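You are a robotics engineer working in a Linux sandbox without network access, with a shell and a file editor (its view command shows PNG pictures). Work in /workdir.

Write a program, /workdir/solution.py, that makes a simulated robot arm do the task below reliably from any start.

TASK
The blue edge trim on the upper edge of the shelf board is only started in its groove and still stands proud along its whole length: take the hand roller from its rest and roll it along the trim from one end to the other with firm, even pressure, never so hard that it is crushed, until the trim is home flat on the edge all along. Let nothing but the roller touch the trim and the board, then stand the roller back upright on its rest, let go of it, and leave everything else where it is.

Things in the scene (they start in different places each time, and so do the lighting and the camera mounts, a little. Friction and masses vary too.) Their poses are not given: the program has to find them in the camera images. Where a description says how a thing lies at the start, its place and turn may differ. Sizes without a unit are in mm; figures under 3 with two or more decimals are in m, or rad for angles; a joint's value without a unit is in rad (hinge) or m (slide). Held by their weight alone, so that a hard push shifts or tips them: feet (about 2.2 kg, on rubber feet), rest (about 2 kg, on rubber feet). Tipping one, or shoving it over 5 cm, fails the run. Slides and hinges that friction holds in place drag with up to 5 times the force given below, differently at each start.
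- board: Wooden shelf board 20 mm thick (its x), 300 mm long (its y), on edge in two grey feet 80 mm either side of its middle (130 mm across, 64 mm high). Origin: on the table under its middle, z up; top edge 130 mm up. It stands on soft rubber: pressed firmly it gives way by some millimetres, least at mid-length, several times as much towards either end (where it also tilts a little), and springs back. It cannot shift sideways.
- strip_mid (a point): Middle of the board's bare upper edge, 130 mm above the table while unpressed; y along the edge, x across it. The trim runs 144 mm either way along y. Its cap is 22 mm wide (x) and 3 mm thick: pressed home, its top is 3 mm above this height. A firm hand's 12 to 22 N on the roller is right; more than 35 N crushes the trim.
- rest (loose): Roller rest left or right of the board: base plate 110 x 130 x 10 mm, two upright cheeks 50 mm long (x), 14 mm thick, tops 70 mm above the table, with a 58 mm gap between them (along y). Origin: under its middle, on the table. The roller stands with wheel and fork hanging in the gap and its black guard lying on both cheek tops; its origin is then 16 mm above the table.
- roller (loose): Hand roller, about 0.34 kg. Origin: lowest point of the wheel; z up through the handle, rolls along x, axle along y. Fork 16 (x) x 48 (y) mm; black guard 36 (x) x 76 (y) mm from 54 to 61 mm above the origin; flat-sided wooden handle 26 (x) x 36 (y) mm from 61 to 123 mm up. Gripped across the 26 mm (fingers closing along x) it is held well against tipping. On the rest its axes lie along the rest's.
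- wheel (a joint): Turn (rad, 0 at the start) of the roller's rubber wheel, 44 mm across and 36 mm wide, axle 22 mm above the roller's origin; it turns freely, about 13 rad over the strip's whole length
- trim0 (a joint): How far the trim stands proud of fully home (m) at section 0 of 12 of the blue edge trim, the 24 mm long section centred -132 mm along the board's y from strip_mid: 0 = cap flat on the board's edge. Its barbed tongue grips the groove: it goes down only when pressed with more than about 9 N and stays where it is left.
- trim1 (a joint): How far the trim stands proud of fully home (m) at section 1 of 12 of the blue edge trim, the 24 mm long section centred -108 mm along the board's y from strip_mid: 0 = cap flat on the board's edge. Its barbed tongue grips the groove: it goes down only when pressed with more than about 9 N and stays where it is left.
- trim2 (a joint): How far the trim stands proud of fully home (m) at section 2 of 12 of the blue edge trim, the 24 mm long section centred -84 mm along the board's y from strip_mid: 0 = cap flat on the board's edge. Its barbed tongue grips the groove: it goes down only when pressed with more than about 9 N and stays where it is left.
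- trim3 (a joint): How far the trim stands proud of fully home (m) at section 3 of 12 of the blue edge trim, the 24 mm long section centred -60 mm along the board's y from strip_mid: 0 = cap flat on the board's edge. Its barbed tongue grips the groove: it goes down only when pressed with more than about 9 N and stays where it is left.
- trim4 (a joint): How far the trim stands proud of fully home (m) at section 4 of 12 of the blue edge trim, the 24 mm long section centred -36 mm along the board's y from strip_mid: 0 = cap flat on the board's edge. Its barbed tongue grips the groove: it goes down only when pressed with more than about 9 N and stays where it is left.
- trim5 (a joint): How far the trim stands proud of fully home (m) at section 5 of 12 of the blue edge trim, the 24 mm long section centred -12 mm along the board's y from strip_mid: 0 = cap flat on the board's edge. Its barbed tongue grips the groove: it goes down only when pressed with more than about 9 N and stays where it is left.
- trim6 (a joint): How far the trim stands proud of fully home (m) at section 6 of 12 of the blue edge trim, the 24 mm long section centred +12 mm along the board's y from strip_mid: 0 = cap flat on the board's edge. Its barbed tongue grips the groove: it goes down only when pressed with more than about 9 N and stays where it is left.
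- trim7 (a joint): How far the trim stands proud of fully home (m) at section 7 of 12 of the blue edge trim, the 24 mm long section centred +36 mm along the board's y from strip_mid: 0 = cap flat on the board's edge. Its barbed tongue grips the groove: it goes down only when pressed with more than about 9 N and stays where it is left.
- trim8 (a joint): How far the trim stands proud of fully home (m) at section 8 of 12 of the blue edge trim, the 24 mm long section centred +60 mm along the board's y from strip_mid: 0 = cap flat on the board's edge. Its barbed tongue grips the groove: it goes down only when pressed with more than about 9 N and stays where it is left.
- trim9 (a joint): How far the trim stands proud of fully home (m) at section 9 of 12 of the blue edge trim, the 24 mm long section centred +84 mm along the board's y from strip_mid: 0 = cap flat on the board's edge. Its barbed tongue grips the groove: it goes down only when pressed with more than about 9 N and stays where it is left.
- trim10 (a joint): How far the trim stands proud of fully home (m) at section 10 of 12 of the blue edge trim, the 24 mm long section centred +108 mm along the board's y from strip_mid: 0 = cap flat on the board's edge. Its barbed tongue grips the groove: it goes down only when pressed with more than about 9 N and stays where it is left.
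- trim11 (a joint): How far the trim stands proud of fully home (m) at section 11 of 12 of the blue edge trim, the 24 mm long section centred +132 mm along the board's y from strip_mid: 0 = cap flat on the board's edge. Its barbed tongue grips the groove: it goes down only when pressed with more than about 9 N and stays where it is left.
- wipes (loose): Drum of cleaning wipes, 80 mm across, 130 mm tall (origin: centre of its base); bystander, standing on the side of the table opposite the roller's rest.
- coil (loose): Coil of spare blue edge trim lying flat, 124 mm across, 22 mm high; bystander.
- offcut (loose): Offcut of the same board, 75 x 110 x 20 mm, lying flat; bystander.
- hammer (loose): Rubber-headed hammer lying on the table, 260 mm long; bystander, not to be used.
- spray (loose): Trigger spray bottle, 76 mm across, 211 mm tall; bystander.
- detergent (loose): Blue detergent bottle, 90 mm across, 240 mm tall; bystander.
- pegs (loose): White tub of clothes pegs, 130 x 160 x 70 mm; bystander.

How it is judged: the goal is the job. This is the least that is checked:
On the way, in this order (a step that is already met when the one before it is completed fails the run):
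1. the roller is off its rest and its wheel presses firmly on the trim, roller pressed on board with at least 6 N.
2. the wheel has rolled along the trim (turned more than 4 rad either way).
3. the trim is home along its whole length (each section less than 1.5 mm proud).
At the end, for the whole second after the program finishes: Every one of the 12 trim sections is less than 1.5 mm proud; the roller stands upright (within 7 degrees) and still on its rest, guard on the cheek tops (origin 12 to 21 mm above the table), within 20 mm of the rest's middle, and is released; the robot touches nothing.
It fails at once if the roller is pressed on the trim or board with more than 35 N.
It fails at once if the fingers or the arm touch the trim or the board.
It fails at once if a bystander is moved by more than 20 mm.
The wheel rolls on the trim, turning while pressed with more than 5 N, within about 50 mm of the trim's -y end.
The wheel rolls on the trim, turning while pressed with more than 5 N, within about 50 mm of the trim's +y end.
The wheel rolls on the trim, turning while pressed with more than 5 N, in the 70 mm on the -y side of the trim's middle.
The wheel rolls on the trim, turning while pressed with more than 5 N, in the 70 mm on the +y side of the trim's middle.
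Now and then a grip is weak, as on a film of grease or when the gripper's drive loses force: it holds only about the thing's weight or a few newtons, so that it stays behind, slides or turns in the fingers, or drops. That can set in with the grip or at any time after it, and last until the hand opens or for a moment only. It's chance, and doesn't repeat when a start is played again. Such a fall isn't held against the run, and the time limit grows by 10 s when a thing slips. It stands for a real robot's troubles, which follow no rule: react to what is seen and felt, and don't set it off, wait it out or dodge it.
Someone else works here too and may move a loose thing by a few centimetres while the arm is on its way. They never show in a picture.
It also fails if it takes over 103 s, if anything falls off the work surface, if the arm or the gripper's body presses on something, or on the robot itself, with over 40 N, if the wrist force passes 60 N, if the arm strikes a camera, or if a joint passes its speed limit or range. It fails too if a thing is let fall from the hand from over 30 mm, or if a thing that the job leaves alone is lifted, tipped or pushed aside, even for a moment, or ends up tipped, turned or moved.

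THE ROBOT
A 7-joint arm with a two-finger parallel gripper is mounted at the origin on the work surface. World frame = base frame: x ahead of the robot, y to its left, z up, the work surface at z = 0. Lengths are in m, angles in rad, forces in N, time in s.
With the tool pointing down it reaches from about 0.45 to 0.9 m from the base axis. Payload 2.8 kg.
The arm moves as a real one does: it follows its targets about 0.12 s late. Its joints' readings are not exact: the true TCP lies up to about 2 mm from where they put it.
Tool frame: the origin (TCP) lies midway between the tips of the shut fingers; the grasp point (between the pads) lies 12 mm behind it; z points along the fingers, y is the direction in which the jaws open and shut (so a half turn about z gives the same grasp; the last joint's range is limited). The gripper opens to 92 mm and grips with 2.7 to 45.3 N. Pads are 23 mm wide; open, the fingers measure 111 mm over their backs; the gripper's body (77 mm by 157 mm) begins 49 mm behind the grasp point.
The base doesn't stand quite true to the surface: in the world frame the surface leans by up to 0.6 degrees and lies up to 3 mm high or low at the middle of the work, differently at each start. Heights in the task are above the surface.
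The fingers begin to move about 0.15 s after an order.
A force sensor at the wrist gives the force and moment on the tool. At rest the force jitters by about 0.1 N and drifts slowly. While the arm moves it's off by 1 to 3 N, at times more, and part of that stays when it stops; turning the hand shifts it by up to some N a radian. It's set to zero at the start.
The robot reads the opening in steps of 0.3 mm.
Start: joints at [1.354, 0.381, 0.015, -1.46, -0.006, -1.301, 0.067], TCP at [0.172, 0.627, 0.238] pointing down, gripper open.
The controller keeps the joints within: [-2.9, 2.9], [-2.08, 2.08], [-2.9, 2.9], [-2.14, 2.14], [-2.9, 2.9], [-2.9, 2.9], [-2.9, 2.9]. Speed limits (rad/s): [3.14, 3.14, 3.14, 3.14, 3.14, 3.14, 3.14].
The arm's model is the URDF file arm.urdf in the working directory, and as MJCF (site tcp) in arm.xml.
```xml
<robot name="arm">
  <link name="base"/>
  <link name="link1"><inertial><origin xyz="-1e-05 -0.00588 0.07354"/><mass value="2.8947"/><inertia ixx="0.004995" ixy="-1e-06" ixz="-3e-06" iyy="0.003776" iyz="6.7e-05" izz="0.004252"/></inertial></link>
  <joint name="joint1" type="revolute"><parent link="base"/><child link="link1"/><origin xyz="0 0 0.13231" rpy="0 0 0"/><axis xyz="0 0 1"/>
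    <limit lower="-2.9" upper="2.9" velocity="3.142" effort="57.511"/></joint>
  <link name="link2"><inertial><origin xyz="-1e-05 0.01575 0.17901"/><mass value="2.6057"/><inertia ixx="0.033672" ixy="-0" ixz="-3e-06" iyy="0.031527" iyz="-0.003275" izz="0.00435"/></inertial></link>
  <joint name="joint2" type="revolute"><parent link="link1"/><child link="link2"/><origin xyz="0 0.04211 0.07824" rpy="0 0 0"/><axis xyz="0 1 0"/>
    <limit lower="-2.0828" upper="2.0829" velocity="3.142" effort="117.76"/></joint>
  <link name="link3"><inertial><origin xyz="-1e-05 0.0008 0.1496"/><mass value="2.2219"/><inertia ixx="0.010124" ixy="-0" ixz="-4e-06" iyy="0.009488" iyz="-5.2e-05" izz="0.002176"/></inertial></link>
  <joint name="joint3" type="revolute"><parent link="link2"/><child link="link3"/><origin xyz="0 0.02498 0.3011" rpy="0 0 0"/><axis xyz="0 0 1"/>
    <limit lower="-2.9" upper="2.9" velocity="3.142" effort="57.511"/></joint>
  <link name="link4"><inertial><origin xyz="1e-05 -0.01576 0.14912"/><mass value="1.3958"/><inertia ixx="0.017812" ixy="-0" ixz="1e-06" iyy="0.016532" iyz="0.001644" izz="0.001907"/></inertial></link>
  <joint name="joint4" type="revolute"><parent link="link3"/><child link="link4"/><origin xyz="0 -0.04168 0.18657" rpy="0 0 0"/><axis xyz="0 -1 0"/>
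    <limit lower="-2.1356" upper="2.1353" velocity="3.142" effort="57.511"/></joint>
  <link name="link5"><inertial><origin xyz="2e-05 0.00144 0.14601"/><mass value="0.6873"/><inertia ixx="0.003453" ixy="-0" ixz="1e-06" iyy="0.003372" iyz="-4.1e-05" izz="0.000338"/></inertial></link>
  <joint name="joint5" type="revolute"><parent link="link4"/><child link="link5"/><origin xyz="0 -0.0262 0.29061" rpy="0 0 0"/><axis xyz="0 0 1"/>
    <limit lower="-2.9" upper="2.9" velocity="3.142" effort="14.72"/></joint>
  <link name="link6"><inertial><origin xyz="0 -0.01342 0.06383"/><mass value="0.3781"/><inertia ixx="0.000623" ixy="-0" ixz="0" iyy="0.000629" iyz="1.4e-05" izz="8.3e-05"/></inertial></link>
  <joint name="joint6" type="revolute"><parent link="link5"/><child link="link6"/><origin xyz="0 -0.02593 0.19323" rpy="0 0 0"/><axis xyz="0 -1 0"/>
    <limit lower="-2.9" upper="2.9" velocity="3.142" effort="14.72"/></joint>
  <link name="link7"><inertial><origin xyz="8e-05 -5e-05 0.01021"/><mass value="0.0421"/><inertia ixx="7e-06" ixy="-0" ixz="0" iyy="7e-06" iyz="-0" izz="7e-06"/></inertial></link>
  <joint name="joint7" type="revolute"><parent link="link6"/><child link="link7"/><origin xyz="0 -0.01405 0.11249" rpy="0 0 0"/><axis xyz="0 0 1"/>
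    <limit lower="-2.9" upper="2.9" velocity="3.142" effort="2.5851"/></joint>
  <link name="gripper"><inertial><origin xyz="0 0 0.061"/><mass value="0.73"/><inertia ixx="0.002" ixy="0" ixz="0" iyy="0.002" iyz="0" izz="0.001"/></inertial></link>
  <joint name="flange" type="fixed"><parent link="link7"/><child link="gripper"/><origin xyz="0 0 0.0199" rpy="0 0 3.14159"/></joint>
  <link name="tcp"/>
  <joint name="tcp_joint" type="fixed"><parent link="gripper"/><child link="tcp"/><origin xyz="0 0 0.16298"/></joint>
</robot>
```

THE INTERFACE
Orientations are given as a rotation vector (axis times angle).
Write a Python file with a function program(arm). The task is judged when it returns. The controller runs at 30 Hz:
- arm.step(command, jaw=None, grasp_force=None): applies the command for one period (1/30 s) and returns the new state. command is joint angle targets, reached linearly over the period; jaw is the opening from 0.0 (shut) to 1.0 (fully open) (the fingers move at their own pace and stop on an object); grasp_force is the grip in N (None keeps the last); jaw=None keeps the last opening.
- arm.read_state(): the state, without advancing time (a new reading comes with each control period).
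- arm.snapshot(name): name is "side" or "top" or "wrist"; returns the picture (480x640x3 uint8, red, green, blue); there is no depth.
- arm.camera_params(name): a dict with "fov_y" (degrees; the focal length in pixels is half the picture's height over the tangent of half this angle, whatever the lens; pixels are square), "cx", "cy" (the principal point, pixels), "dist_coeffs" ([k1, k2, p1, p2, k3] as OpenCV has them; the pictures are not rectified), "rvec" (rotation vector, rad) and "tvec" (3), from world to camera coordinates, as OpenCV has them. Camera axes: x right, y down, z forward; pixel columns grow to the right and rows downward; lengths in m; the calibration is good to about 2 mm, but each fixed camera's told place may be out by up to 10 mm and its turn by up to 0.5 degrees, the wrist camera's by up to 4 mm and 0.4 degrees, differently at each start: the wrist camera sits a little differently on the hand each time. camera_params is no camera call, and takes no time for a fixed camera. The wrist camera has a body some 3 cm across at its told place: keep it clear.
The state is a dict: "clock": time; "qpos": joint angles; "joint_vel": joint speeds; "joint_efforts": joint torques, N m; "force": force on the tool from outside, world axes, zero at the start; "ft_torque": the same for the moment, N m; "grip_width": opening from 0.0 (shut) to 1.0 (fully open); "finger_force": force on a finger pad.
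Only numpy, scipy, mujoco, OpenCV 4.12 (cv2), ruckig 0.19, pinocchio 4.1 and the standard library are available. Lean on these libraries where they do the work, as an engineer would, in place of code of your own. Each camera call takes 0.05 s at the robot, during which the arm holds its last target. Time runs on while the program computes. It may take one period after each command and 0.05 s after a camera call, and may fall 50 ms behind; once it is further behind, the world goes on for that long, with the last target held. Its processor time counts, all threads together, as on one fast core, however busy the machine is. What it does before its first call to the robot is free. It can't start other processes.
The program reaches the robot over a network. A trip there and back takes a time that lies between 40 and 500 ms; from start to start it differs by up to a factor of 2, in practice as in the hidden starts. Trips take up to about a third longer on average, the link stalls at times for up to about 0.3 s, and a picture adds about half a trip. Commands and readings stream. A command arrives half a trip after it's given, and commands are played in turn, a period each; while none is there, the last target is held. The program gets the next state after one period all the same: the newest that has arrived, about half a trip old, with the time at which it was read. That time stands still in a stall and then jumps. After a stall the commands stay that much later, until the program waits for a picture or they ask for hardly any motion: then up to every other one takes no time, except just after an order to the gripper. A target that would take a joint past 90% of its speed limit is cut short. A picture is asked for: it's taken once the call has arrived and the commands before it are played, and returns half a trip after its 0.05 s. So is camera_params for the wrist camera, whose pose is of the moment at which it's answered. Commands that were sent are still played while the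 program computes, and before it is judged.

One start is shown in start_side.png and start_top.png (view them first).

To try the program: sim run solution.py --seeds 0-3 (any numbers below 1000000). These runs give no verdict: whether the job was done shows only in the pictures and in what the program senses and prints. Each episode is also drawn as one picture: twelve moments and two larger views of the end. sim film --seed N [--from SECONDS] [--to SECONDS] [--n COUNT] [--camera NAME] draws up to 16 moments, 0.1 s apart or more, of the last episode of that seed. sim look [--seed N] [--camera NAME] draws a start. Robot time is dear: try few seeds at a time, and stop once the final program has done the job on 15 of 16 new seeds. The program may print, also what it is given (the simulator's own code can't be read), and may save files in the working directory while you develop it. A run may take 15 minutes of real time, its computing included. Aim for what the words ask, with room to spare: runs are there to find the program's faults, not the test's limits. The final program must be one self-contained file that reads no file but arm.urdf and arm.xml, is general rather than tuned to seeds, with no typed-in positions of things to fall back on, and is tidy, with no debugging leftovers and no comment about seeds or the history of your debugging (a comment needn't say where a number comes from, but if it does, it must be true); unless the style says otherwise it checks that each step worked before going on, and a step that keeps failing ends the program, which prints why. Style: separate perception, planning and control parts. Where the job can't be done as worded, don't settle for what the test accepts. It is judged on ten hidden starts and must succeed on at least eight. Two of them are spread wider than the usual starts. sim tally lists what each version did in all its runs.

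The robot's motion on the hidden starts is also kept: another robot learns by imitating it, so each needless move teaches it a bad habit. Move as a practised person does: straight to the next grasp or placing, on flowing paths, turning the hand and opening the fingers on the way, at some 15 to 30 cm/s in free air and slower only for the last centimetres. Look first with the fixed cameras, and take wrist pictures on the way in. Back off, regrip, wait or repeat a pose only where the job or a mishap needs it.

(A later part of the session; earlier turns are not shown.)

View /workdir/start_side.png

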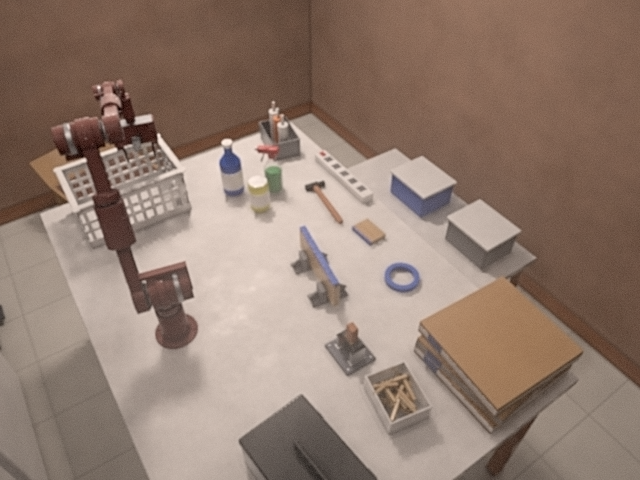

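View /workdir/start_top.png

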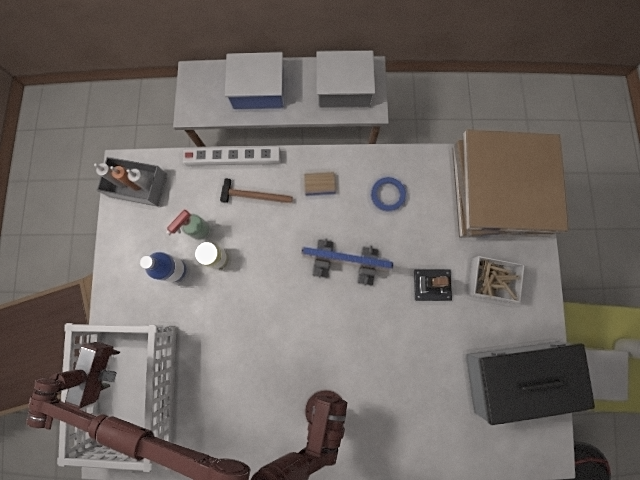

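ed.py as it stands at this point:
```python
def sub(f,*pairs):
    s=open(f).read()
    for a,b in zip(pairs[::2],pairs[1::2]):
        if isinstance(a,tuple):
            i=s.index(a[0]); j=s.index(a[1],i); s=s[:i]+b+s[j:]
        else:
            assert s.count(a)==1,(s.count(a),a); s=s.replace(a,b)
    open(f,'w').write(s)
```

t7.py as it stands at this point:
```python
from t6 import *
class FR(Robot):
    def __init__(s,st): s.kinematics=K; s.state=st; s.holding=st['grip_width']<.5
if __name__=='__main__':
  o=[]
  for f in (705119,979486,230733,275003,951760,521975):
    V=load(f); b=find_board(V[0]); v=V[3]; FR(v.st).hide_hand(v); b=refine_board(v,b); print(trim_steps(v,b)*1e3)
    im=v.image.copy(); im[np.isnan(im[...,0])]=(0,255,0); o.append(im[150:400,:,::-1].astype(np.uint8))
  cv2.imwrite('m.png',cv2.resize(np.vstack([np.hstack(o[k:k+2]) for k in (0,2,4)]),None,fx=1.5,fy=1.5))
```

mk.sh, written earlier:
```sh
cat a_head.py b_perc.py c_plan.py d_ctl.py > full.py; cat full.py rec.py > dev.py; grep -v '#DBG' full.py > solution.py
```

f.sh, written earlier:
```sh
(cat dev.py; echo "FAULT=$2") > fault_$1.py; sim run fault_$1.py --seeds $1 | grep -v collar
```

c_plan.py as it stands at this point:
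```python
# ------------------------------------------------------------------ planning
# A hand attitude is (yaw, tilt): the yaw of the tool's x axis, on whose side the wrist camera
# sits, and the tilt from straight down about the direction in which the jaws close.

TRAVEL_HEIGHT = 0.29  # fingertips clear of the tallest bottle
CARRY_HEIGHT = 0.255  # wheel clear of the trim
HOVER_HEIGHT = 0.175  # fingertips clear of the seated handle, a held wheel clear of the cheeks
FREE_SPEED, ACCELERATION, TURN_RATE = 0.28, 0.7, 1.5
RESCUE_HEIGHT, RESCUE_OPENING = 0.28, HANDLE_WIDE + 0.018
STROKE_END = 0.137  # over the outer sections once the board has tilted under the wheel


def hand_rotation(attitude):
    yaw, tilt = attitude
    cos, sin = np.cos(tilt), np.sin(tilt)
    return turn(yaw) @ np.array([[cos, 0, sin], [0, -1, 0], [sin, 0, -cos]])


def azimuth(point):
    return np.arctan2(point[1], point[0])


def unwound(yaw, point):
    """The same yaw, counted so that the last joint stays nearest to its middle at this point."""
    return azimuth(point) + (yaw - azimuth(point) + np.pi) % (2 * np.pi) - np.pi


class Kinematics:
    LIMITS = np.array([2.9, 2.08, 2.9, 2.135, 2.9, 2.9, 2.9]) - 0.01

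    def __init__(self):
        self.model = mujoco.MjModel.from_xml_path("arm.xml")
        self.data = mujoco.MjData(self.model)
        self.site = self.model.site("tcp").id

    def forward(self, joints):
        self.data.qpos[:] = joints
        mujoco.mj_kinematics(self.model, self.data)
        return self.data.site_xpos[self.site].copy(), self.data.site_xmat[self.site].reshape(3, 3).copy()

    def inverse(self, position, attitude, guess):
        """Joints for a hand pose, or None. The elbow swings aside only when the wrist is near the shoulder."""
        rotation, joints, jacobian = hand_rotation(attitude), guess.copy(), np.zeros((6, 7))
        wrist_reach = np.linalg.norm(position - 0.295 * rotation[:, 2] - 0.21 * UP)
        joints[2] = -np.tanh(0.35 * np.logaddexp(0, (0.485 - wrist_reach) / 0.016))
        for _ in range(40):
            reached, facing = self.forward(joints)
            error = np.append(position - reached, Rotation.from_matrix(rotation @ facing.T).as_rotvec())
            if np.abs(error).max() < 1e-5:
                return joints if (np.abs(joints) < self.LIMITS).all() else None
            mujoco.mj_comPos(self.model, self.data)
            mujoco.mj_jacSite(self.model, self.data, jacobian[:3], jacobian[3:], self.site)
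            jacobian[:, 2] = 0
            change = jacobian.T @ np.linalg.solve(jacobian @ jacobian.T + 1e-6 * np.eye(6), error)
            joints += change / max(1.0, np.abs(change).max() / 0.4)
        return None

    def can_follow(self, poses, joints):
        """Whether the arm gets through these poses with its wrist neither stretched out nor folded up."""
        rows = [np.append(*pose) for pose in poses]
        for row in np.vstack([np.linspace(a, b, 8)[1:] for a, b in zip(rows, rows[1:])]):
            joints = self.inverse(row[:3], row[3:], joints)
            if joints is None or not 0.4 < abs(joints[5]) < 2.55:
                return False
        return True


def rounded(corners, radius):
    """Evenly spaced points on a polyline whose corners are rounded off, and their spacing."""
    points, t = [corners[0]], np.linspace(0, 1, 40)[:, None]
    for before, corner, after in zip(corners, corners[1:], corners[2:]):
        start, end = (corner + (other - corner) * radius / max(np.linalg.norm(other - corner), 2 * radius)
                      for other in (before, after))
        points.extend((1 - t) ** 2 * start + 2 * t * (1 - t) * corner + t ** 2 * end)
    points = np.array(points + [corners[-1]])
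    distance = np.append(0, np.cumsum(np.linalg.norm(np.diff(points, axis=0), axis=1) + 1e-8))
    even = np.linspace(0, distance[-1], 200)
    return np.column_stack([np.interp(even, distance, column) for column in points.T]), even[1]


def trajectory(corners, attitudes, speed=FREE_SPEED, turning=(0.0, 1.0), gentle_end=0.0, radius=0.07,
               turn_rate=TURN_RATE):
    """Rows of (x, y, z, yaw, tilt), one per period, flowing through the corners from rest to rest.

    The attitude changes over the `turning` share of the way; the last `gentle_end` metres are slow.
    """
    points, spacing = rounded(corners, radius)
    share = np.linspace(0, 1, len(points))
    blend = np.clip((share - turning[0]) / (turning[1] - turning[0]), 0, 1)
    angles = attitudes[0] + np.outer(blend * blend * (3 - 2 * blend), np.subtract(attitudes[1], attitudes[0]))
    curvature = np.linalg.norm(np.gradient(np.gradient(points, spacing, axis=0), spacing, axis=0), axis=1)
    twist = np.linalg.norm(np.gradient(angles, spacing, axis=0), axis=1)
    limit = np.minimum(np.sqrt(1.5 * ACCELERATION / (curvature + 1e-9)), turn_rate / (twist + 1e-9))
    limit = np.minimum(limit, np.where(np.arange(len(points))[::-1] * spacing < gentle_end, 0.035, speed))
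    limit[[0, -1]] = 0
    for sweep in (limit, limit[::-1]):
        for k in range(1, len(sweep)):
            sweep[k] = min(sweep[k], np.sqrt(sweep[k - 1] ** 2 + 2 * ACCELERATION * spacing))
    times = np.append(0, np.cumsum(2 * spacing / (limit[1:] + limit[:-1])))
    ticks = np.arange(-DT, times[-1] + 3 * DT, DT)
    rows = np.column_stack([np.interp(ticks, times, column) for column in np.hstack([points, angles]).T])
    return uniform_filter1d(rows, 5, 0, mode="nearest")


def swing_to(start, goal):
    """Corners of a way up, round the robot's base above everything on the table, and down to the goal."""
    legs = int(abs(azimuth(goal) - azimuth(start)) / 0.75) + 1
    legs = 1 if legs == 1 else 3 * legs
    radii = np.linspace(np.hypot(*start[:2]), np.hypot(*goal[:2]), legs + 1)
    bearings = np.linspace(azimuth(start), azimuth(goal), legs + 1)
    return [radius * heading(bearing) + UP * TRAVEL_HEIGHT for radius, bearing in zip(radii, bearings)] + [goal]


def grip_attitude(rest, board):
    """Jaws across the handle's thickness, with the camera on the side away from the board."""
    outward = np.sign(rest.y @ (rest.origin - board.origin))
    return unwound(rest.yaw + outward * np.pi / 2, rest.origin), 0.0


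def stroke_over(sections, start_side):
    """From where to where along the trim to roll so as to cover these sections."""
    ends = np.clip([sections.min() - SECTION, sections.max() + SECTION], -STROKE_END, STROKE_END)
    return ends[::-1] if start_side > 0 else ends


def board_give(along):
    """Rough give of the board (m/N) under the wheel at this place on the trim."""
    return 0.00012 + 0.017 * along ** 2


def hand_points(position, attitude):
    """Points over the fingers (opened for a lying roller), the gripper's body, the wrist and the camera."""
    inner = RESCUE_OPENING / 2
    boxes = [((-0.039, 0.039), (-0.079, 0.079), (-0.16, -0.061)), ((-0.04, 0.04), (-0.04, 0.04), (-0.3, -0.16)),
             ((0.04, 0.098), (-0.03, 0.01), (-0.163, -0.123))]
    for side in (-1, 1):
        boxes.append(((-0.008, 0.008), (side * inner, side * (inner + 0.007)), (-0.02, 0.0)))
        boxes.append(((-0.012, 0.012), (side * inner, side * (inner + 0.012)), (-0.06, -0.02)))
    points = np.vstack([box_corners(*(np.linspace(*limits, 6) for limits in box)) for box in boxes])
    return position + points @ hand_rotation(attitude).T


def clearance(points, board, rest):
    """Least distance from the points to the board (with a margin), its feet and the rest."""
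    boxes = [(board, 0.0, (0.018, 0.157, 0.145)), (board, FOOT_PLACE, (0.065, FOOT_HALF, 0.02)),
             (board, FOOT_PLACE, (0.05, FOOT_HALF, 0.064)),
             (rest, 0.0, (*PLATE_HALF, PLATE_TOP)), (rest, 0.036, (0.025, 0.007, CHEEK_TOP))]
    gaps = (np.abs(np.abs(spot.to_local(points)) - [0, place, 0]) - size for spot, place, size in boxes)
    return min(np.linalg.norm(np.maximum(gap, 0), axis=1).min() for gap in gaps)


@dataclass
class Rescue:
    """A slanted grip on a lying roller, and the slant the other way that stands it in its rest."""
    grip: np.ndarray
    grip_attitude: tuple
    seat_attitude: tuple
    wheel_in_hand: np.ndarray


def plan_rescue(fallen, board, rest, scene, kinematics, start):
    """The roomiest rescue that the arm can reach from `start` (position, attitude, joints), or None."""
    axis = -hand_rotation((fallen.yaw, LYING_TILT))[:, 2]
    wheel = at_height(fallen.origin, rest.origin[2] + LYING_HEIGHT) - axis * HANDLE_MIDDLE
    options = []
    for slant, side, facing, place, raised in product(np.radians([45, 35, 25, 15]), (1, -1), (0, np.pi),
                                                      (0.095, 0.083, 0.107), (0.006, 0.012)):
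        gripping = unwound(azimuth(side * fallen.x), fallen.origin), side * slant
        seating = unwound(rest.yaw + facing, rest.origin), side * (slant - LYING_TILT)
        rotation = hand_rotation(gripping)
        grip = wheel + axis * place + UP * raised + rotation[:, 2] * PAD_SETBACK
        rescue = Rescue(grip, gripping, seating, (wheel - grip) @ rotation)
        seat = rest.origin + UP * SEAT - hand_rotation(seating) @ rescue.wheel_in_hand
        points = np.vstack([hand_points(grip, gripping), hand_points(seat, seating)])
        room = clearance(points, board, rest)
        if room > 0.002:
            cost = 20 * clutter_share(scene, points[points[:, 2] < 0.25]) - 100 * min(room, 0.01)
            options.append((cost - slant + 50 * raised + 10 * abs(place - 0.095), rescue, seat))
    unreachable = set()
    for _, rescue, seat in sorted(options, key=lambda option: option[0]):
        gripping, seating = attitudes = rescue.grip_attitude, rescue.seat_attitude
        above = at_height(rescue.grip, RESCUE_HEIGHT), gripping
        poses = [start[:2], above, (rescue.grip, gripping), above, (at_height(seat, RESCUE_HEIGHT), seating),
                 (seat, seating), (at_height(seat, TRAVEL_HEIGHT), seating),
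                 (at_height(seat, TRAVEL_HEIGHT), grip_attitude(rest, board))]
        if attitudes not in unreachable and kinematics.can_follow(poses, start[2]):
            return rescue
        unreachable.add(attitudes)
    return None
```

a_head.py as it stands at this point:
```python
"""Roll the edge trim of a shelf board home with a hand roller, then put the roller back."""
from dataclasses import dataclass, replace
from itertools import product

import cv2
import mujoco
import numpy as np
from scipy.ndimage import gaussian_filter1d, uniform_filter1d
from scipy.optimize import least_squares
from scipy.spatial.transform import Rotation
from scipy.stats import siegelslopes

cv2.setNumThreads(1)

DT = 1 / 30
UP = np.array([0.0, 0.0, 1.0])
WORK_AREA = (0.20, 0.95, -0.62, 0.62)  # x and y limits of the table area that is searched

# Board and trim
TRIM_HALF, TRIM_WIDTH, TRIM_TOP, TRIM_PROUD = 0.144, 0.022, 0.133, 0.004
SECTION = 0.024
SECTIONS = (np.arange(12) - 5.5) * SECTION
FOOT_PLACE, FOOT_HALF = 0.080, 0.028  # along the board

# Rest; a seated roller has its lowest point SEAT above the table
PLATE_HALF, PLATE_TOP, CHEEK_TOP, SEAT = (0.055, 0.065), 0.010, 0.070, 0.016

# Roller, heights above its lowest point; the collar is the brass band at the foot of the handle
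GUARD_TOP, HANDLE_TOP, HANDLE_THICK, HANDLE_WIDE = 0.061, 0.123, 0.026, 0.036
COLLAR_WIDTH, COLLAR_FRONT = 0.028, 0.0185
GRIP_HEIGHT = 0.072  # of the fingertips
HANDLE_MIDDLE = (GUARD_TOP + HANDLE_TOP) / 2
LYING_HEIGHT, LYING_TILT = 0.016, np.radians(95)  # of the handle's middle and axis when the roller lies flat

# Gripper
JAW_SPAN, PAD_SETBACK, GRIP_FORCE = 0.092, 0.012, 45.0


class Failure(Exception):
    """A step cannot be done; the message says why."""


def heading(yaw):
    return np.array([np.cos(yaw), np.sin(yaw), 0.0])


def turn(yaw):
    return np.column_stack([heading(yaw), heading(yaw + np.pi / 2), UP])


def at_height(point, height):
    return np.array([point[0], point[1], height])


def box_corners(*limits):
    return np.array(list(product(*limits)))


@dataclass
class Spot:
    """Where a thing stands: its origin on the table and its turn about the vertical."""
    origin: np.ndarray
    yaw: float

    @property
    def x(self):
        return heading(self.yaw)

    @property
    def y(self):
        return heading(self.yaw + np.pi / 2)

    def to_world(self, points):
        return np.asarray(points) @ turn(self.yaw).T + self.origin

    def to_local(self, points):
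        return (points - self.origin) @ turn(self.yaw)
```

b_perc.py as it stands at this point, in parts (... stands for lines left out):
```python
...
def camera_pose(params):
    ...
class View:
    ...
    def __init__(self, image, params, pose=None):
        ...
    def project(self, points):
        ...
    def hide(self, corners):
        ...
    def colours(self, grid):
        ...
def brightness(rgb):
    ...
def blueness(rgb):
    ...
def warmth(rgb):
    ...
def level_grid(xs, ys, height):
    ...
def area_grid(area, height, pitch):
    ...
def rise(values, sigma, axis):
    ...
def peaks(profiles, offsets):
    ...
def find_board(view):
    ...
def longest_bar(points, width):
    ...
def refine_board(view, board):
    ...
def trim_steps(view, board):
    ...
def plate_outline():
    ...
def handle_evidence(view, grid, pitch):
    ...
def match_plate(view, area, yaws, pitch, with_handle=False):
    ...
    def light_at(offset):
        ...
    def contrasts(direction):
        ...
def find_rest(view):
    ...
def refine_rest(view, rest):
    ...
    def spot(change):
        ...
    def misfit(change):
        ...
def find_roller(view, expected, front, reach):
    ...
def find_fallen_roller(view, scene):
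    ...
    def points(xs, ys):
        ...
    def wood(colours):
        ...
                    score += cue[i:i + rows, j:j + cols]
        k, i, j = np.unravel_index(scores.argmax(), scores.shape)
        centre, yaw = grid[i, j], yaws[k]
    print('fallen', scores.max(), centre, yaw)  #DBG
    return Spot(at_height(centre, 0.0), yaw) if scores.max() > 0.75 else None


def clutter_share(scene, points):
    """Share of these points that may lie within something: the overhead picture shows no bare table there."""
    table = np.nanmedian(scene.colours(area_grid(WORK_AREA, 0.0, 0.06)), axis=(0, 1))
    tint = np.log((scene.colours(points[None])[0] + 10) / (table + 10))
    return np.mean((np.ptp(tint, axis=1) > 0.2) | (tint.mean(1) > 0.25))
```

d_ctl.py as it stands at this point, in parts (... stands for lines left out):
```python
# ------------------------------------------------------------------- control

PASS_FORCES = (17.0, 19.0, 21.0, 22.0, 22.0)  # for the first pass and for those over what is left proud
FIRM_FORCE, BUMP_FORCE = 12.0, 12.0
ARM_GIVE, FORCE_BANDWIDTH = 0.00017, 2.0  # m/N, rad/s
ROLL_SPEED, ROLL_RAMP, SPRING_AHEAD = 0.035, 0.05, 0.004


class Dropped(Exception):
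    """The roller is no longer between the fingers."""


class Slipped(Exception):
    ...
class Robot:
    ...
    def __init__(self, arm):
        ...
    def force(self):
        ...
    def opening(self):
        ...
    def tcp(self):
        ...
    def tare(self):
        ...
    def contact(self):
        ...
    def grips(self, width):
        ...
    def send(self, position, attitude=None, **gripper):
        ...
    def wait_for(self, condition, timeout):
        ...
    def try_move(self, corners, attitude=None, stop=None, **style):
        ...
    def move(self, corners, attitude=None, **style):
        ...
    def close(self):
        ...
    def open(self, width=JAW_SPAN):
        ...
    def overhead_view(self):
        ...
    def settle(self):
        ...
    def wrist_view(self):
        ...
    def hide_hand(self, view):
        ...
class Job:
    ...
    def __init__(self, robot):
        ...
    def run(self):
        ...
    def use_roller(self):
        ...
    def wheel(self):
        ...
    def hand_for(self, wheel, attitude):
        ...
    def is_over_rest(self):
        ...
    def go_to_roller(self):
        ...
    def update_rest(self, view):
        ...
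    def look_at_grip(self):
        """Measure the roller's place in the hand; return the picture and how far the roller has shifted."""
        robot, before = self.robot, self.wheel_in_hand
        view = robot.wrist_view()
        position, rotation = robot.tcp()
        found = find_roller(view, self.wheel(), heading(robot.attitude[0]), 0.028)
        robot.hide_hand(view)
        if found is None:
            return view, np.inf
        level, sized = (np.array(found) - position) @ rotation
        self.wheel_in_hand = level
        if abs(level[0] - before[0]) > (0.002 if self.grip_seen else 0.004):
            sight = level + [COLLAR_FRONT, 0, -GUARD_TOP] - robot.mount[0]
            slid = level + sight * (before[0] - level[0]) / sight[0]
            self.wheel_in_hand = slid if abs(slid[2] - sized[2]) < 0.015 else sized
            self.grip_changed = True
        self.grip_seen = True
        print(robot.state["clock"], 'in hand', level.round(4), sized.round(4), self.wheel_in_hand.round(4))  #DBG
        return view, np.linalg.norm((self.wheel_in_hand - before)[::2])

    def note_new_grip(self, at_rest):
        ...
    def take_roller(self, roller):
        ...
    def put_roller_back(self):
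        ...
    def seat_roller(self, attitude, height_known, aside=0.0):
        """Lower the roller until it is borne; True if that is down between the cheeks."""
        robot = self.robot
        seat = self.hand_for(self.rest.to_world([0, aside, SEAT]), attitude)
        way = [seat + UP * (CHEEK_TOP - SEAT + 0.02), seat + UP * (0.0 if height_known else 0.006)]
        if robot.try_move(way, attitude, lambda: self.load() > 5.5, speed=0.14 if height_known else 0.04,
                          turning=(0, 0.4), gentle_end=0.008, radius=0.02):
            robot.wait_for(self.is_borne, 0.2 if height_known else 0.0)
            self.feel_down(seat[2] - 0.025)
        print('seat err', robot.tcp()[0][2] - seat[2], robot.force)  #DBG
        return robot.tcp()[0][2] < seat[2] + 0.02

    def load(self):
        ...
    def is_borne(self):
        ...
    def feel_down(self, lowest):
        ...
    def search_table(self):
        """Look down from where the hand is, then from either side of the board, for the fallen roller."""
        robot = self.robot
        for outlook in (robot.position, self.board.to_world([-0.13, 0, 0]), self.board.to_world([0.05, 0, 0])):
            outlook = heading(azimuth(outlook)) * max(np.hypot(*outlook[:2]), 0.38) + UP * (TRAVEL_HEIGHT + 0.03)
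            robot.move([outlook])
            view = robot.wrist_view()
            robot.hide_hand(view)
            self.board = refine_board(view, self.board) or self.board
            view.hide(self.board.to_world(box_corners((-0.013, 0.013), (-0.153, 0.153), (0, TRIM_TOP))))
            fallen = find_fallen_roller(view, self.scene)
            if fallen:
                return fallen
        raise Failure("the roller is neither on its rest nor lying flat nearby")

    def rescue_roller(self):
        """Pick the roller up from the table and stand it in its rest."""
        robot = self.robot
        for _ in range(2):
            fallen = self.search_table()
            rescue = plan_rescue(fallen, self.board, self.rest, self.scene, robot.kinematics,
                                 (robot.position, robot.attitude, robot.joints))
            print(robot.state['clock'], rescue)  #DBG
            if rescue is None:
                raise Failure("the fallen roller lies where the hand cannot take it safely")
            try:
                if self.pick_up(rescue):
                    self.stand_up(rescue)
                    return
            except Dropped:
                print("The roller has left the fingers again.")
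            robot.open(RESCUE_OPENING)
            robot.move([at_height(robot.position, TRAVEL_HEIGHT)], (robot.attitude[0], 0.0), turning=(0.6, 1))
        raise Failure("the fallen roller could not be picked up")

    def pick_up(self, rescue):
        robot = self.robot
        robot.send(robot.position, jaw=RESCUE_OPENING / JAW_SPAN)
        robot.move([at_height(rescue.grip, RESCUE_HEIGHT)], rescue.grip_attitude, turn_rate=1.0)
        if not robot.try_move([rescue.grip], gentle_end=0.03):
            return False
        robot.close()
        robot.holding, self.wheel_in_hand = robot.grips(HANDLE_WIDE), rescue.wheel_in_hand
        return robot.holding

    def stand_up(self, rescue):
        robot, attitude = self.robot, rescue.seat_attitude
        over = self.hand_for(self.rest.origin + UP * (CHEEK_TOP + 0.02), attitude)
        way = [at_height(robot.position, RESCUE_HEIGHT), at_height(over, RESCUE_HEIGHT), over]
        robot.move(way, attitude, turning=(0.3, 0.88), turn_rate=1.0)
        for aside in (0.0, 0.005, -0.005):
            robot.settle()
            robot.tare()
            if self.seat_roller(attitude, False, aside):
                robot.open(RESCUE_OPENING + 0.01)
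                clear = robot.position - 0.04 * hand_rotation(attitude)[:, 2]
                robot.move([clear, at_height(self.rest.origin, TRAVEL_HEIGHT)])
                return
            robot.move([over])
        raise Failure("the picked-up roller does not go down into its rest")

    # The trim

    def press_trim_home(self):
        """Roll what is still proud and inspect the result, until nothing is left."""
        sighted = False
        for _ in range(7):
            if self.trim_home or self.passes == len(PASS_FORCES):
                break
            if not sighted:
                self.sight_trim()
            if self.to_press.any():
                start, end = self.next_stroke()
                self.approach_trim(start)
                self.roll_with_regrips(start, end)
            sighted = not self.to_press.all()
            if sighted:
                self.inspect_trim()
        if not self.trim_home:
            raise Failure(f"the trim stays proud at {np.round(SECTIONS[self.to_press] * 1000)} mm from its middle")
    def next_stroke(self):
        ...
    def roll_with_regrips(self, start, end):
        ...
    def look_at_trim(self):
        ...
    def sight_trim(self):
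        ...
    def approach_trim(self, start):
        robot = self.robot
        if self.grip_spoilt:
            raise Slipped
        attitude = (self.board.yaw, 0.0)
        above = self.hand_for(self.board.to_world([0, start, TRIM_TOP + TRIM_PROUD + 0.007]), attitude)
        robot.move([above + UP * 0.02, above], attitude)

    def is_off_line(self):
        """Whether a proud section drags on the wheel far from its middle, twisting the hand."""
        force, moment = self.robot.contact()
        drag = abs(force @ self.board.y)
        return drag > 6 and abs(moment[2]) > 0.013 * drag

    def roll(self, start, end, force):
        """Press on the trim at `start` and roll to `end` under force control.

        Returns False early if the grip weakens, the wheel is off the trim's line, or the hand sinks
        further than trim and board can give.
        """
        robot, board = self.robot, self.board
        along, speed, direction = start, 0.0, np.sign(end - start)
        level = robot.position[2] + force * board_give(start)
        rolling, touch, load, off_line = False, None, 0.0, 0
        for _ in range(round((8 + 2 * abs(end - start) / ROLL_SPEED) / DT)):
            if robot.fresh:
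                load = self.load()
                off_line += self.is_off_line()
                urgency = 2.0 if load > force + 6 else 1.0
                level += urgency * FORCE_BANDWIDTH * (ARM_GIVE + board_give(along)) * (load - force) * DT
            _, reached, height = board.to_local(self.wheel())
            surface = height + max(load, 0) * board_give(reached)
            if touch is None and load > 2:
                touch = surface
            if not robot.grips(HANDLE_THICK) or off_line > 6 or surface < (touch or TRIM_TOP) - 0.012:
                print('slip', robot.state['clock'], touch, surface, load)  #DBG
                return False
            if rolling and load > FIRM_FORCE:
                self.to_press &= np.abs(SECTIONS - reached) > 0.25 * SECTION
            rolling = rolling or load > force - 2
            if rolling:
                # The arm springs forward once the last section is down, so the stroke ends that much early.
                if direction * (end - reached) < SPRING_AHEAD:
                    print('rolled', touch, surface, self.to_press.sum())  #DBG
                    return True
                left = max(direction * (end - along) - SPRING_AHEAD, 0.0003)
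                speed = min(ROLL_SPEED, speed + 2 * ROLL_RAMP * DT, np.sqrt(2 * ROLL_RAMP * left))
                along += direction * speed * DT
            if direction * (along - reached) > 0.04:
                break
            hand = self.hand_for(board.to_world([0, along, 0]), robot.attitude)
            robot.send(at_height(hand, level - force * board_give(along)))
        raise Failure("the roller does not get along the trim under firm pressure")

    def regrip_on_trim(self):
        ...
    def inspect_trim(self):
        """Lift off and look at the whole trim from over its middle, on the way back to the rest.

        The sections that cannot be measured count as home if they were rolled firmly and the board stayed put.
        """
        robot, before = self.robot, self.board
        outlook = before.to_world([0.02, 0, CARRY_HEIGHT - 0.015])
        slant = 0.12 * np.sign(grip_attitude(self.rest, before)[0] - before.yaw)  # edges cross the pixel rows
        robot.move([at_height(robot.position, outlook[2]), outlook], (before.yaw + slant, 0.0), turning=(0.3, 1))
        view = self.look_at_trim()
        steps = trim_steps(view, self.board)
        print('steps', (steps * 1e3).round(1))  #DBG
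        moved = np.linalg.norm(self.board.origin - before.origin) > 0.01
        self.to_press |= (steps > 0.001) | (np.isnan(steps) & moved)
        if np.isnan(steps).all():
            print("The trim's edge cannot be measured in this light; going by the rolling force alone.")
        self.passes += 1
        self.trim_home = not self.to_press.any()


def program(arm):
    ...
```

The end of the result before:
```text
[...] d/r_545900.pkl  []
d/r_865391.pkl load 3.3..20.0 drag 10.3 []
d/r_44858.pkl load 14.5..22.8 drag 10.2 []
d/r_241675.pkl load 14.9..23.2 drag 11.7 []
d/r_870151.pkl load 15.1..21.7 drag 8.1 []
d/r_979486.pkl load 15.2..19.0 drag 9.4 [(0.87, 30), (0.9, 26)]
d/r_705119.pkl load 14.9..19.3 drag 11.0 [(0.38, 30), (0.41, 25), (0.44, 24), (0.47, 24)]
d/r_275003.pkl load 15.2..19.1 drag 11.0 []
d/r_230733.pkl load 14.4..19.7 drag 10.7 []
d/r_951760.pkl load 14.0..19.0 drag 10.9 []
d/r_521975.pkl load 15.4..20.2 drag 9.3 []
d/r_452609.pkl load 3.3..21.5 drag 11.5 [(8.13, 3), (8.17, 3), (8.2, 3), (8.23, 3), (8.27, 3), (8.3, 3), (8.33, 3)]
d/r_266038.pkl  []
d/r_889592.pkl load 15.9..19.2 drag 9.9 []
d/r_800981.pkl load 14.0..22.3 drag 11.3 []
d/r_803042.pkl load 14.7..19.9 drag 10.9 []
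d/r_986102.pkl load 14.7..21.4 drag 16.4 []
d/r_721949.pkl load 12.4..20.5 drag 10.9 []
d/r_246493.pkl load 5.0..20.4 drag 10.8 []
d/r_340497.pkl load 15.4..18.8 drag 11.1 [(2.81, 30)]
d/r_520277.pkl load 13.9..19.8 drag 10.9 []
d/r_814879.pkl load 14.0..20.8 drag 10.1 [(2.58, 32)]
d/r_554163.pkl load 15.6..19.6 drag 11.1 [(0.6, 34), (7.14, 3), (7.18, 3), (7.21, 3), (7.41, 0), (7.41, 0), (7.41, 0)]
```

```bash
cd /workdir; python3 - <<'E'
from ed import sub
s=open('c_plan.py').read()
s=s[:s.index('def hand_points')]+'''def hand_shape():
    """Points over the gripper's body, the wrist, the camera and the fingers opened for a lying roller."""
    inner = RESCUE_OPENING / 2
    boxes = [((-0.039, 0.039), (-0.079, 0.079), (-0.16, -0.061)), ((-0.04, 0.04), (-0.04, 0.04), (-0.3, -0.16)),
             ((0.04, 0.098), (-0.03, 0.01), (-0.163, -0.123))]
    for side in (-1, 1):
        boxes.append(((-0.008, 0.008), (side * inner, side * (inner + 0.007)), (-0.02, 0.0)))
        boxes.append(((-0.012, 0.012), (side * inner, side * (inner + 0.012)), (-0.06, -0.02)))
    return np.vstack([box_corners(*(np.linspace(*limits, 6) for limits in box)) for box in boxes])


@dataclass
class Transfer:
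    """A way to take a lying roller and put it down, either upright in its rest or flat on a better spot."""
    grip: np.ndarray
    grip_attitude: tuple
    goal: np.ndarray
    goal_attitude: tuple
    wheel_in_hand: np.ndarray
    into_rest: bool


class RescuePlanner:
    """Finds a transfer for a fallen roller.

    Taken with the hand slanted one way, the roller stands upright when the hand slants the other way.
    Where there is no room for that, it is first laid down on a free patch of the table.
    """

    def __init__(self, board, rest, scene, kinematics, pose, joints):
        self.board, self.rest, self.clutter = board, rest, Clutter(scene)
        self.kinematics, self.pose, self.joints = kinematics, pose, joints
        self.shape = hand_shape()

    def plan(self, fallen):
        grips = self.grips(fallen, (45, 35, 25, 12, 0, -20), (0.095, 0.083, 0.107), (0.006, 0.011))
        direct = self.best(self.into_rest(grips))
        if direct or not grips:
            return direct
        for spot in islice(self.free_spots(fallen), 40):
            if self.best(self.into_rest(self.grips(spot, (45, 35), (0.095,), (0.006,)))):
                transfer = self.best(self.onto_spot(grips, fallen, spot))
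                if transfer:
                    return transfer
        return None

    def grips(self, fallen, slants, places, lifts):
        """(cost, position, attitude, wheel in hand) of the best grip with room for each hand attitude."""
        axis = -hand_rotation((fallen.yaw, LYING_TILT))[:, 2]
        wheel = at_height(fallen.origin, self.rest.origin[2] + LYING_HEIGHT) - axis * HANDLE_MIDDLE
        grips = []
        for slant, side in product(np.radians(slants), (1, -1)):
            attitude = unwound(azimuth(side * fallen.x), fallen.origin), side * slant
            rotation, options = hand_rotation(attitude), []
            for place, lift in product(places, lifts):
                position = wheel + axis * place + UP * lift + rotation[:, 2] * PAD_SETBACK
                cost = self.crowding(position, attitude) + 100 * lift + 10 * abs(place - HANDLE_MIDDLE)
                options.append((cost, position, attitude, (wheel - position) @ rotation))
            grips.append(min(options, key=itemgetter(0)))
        return [grip for grip in grips if np.isfinite(grip[0])]

    def into_rest(self, grips):
        for (cost, position, attitude, in_hand), facing in product(grips, (0, np.pi)):
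            tilt = attitude[1] - np.sign(in_hand[0]) * LYING_TILT
            if abs(tilt) < np.radians(75):
                seating = unwound(self.rest.yaw + facing, self.rest.origin), tilt
                seat = self.rest.origin + UP * SEAT - hand_rotation(seating) @ in_hand
                yield cost + abs(tilt), Transfer(position, attitude, seat, seating, in_hand, True)

    def onto_spot(self, grips, fallen, spot):
        for cost, position, attitude, in_hand in grips:
            laying = unwound(attitude[0] + spot.yaw - fallen.yaw, spot.origin), attitude[1]
            goal = spot.to_world(fallen.to_local(position))
            yield cost + abs(attitude[1]), Transfer(position, attitude, goal, laying, in_hand, False)

    def free_spots(self, fallen):
        """Places and turns on bare table for the roller, the nearest first."""
        surround = level_grid(np.linspace(-0.07, 0.11, 10), np.linspace(-0.06, 0.06, 7), 0.005).reshape(-1, 3)
        places = [point for point in area_grid(WORK_AREA, 0.0, 0.06).reshape(-1, 3)
                  if 0.45 < np.linalg.norm(point) < 0.75]
        for place in sorted(places, key=lambda point: np.linalg.norm(point - fallen.origin)):
            for change in np.radians([0, 60, -60, 120, -120, 180]):
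                spot = Spot(place, fallen.yaw + change)
                points = spot.to_world(surround)
                if self.clearance(points) > 0.01 and self.clutter.share(points) < 0.02:
                    yield spot

    def best(self, options):
        """The cheapest of the (cost, transfer) options that has room at its goal and is within reach."""
        priced = [(cost + self.crowding(way.goal, way.goal_attitude), way) for cost, way in options]
        for cost, way in sorted(priced, key=itemgetter(0)):
            over_grip = at_height(way.grip, RESCUE_HEIGHT), way.grip_attitude
            over_goal = at_height(way.goal, RESCUE_HEIGHT), way.goal_attitude
            upright = grip_attitude(self.rest, self.board) if way.into_rest else (way.goal_attitude[0], 0.0)
            poses = [self.pose, over_grip, (way.grip, way.grip_attitude), over_grip,
                     over_goal, (way.goal, way.goal_attitude), over_goal, (over_goal[0], upright)]
            if np.isfinite(cost) and self.kinematics.can_follow(poses, self.joints):
                return way
        return None

    def crowding(self, position, attitude):
        """A cost for how near a hand pose is to other things; infinite if it would touch the board or rest."""
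        points = position + self.shape @ hand_rotation(attitude).T
        room = self.clearance(points)
        if room < 0.002:
            return np.inf
        return 20 * self.clutter.share(points[points[:, 2] < 0.25]) - 100 * min(room, 0.01)

    def clearance(self, points):
        """Least distance from the points to the board (with a margin), its feet and the rest."""
        board, rest = self.board, self.rest
        boxes = [(board, 0.0, (0.018, 0.157, 0.145)), (board, FOOT_PLACE, (0.065, FOOT_HALF, 0.012)),
                 (board, FOOT_PLACE, (0.04, FOOT_HALF, 0.064)), (board, FOOT_PLACE, (0.06, 0.006, 0.05)),
                 (rest, 0.0, (*PLATE_HALF, PLATE_TOP)), (rest, 0.036, (0.025, 0.007, CHEEK_TOP))]
        gaps = (np.abs(np.abs(spot.to_local(points)) - [0, place, 0]) - size for spot, place, size in boxes)
        return min(np.linalg.norm(np.maximum(gap, 0), axis=1).min() for gap in gaps)


'''
open('c_plan.py','w').write(s)
sub('c_plan.py',"0.28, 0.7, 1.5","0.28, 0.7, 1.8")
sub('a_head.py',"from itertools import product\n","from itertools import islice, product\nfrom operator import itemgetter\n")
s=open('b_perc.py').read()
s=s[:s.index('def clutter_share')]+'''class Clutter:
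    """Where an overhead picture shows something other than the bare or shaded table."""

    def __init__(self, scene):
        self.scene = scene
        self.table = np.nanmedian(scene.colours(area_grid(WORK_AREA, 0.0, 0.03)), axis=(0, 1))

    def share(self, points):
        """Share of these points that may lie within something."""
        tint = np.log((self.scene.colours(points[None])[0] + 10) / (self.table + 10))
        return np.mean((np.ptp(tint, axis=1) > 0.2) | (tint.mean(1) > 0.3))


'''
open('b_perc.py','w').write(s)
sub('d_ctl.py',("    def rescue_roller","    # The trim"),
'''    def rescue_roller(self):
        """Pick the roller up from the table and stand it in its rest."""
        robot = self.robot
        for _ in range(4):
            fallen = self.search_table()
            transfer = RescuePlanner(self.board, self.rest, self.scene, robot.kinematics,
                                     (robot.position, robot.attitude), robot.joints).plan(fallen)
            print(robot.state['clock'], transfer)  #DBG
            if transfer is None:
                raise Failure("the fallen roller lies where the hand cannot take it safely")
            try:
                if self.pick_up(transfer):
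                    if transfer.into_rest:
                        self.stand_up(transfer)
                        return
                    self.lay_down(transfer)
            except Dropped:
                print("The roller has left the fingers again.")
            robot.open(RESCUE_OPENING)
            robot.move([at_height(robot.position, SEARCH_HEIGHT)], (robot.attitude[0], 0.0), turning=(0.6, 1))
        raise Failure("the fallen roller could not be picked up")

    def pick_up(self, transfer):
        robot = self.robot
        robot.send(robot.position, jaw=RESCUE_OPENING / JAW_SPAN)
        robot.move([at_height(transfer.grip, RESCUE_HEIGHT)], transfer.grip_attitude, turn_rate=SLANTED_TURN_RATE)
        if not robot.try_move([transfer.grip], speed=0.18, gentle_end=0.035):
            return False
        robot.close()
        robot.holding, self.wheel_in_hand = robot.grips(HANDLE_WIDE), transfer.wheel_in_hand
        return robot.holding

    def carry_over(self, goal, attitude):
        robot = self.robot
        way = [robot.position, at_height(robot.position, RESCUE_HEIGHT), at_height(goal, RESCUE_HEIGHT), goal]
        done = np.cumsum(np.linalg.norm(np.diff(way, axis=0), axis=1))
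        turning = (done[0] - 0.05) / done[2], (done[1] + 0.03) / done[2]
        robot.move(way[1:], attitude, turning=turning, turn_rate=SLANTED_TURN_RATE)
        robot.settle()
        robot.tare()

    def lay_down(self, transfer):
        self.carry_over(transfer.goal + UP * 0.03, transfer.goal_attitude)
        if self.robot.try_move([transfer.goal + UP * 0.004], stop=self.is_borne, speed=0.03):
            self.feel_down(transfer.goal[2] - 0.012)

    def stand_up(self, transfer):
        robot, attitude = self.robot, transfer.goal_attitude
        over = transfer.goal + UP * (CHEEK_TOP - SEAT + 0.025)
        self.carry_over(over, attitude)
        for aside in (0.0, 0.005, -0.005):
            if self.seat_roller(attitude, False, aside):
                robot.open(RESCUE_OPENING + 0.01)
                clear = robot.position - 0.04 * hand_rotation(attitude)[:, 2]
                robot.move([clear, at_height(self.rest.origin, TRAVEL_HEIGHT)])
                return
            robot.move([over])
        raise Failure("the picked-up roller does not go down into its rest")

''',
"UP * (TRAVEL_HEIGHT + 0.03)","UP * SEARCH_HEIGHT",
"(0.002 if self.grip_seen else 0.004)","(0.001 if self.grip_seen else 0.004)",
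"(steps > 0.001)","(steps > PROUD_LIMIT)",
"FIRM_FORCE, BUMP_FORCE = 12.0, 12.0\n","FIRM_FORCE, BUMP_FORCE = 12.0, 12.0\nPROUD_LIMIT = 0.0012\n",
("    def is_off_line","    def roll(self"),'''    def is_off_line(self, press):
        """Whether the wheel drags far from its middle, twisting the hand, or against too high a step."""
        force, moment = self.robot.contact()
        drag = abs(force @ self.board.y)
        return drag > press - 3 or (drag > 6 and abs(moment[2]) > 0.013 * drag)

''',"self.is_off_line()","self.is_off_line(force)","off_line > 6","off_line > 4",
"SPRING_AHEAD, 0.0003)","SPRING_AHEAD, 0.001)",
"(0.0 if height_known else 0.006)","(0.0025 if height_known else 0.006)",
"                robot.wait_for(self.is_borne, 0.2 if height_known else 0.0)\n"[4:],"")
sub('c_plan.py',"RESCUE_HEIGHT, RESCUE_OPENING = 0.28, HANDLE_WIDE + 0.018\n","","\n\n\ndef hand_rotation","\nSEARCH_HEIGHT, RESCUE_HEIGHT, RESCUE_OPENING, SLANTED_TURN_RATE = 0.32, 0.28, HANDLE_WIDE + 0.018, 1.0\n\n\ndef hand_rotation")
E
sh mk.sh; cat > t9.py <<'E'
from t7 import *
for f,k in ((266038,2),(889592,4)):
    V=load(f); b=find_board(V[0]); r=refine_rest(V[1],find_rest(V[0])); v=V[k]; R=FR(v.st); R.hide_hand(v); b=refine_board(v,b) or b
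    v.hide(b.to_world(box_corners((-0.013, 0.013), (-0.153, 0.153), (0, TRIM_TOP)))); t=time.time(); fa=find_fallen_roller(v,V[0])
    p,A=R.tcp(); PL=RescuePlanner(b,r,V[0],K,(p,(azimuth(A[:,0]),0)),v.st['qpos']); print(PL.plan(fa),time.time()-t)
    for loc in ([-.1,.0],[-.05,.22]):
        t=time.time(); print(loc,[(lambda a:a and 1+a.into_rest)(PL.plan(Spot(b.to_world([*loc,0]),y))) for y in np.arange(0,6.28,.524)],(time.time()-t)/12)
E
python3 t9.py
```

```text
fallen 0.95936567 [0.36 0.18 0.02] 5.724679946541401
Transfer(grip=array([0.36, 0.18, 0.01]), grip_attitude=(np.float64(2.5830872929516078), np.float64(0.3490658503988659)), goal=array([0.5 , 0.22, 0.01]), goal_attitude=(np.float64(1.5358897417550104), np.float64(0.3490658503988659)), wheel_in_hand=array([-0.08, -0.  , -0.04]), into_rest=False) 0.36685895919799805
[-0.1, 0.0] [None, None, None, None, None, None, None, None, None, None, None, None] 2.328671932220459
[-0.05, 0.22] [None, None, 1, 1, 1, 1, None, 2, 2, 2, 2, 1] 0.7482602198918661
fallen 0.9234721 [0.8  0.14 0.02] 4.904375198104066
None 0.14861512184143066
[-0.1, 0.0] [1, 2, 1, None, 1, 1, None, 1, None, None, 2, 2] 0.32416297992070514
[-0.05, 0.22] [2, None, 1, 1, 1, 1, 1, 2, 2, 2, 2, 2] 0.14722724755605063
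```

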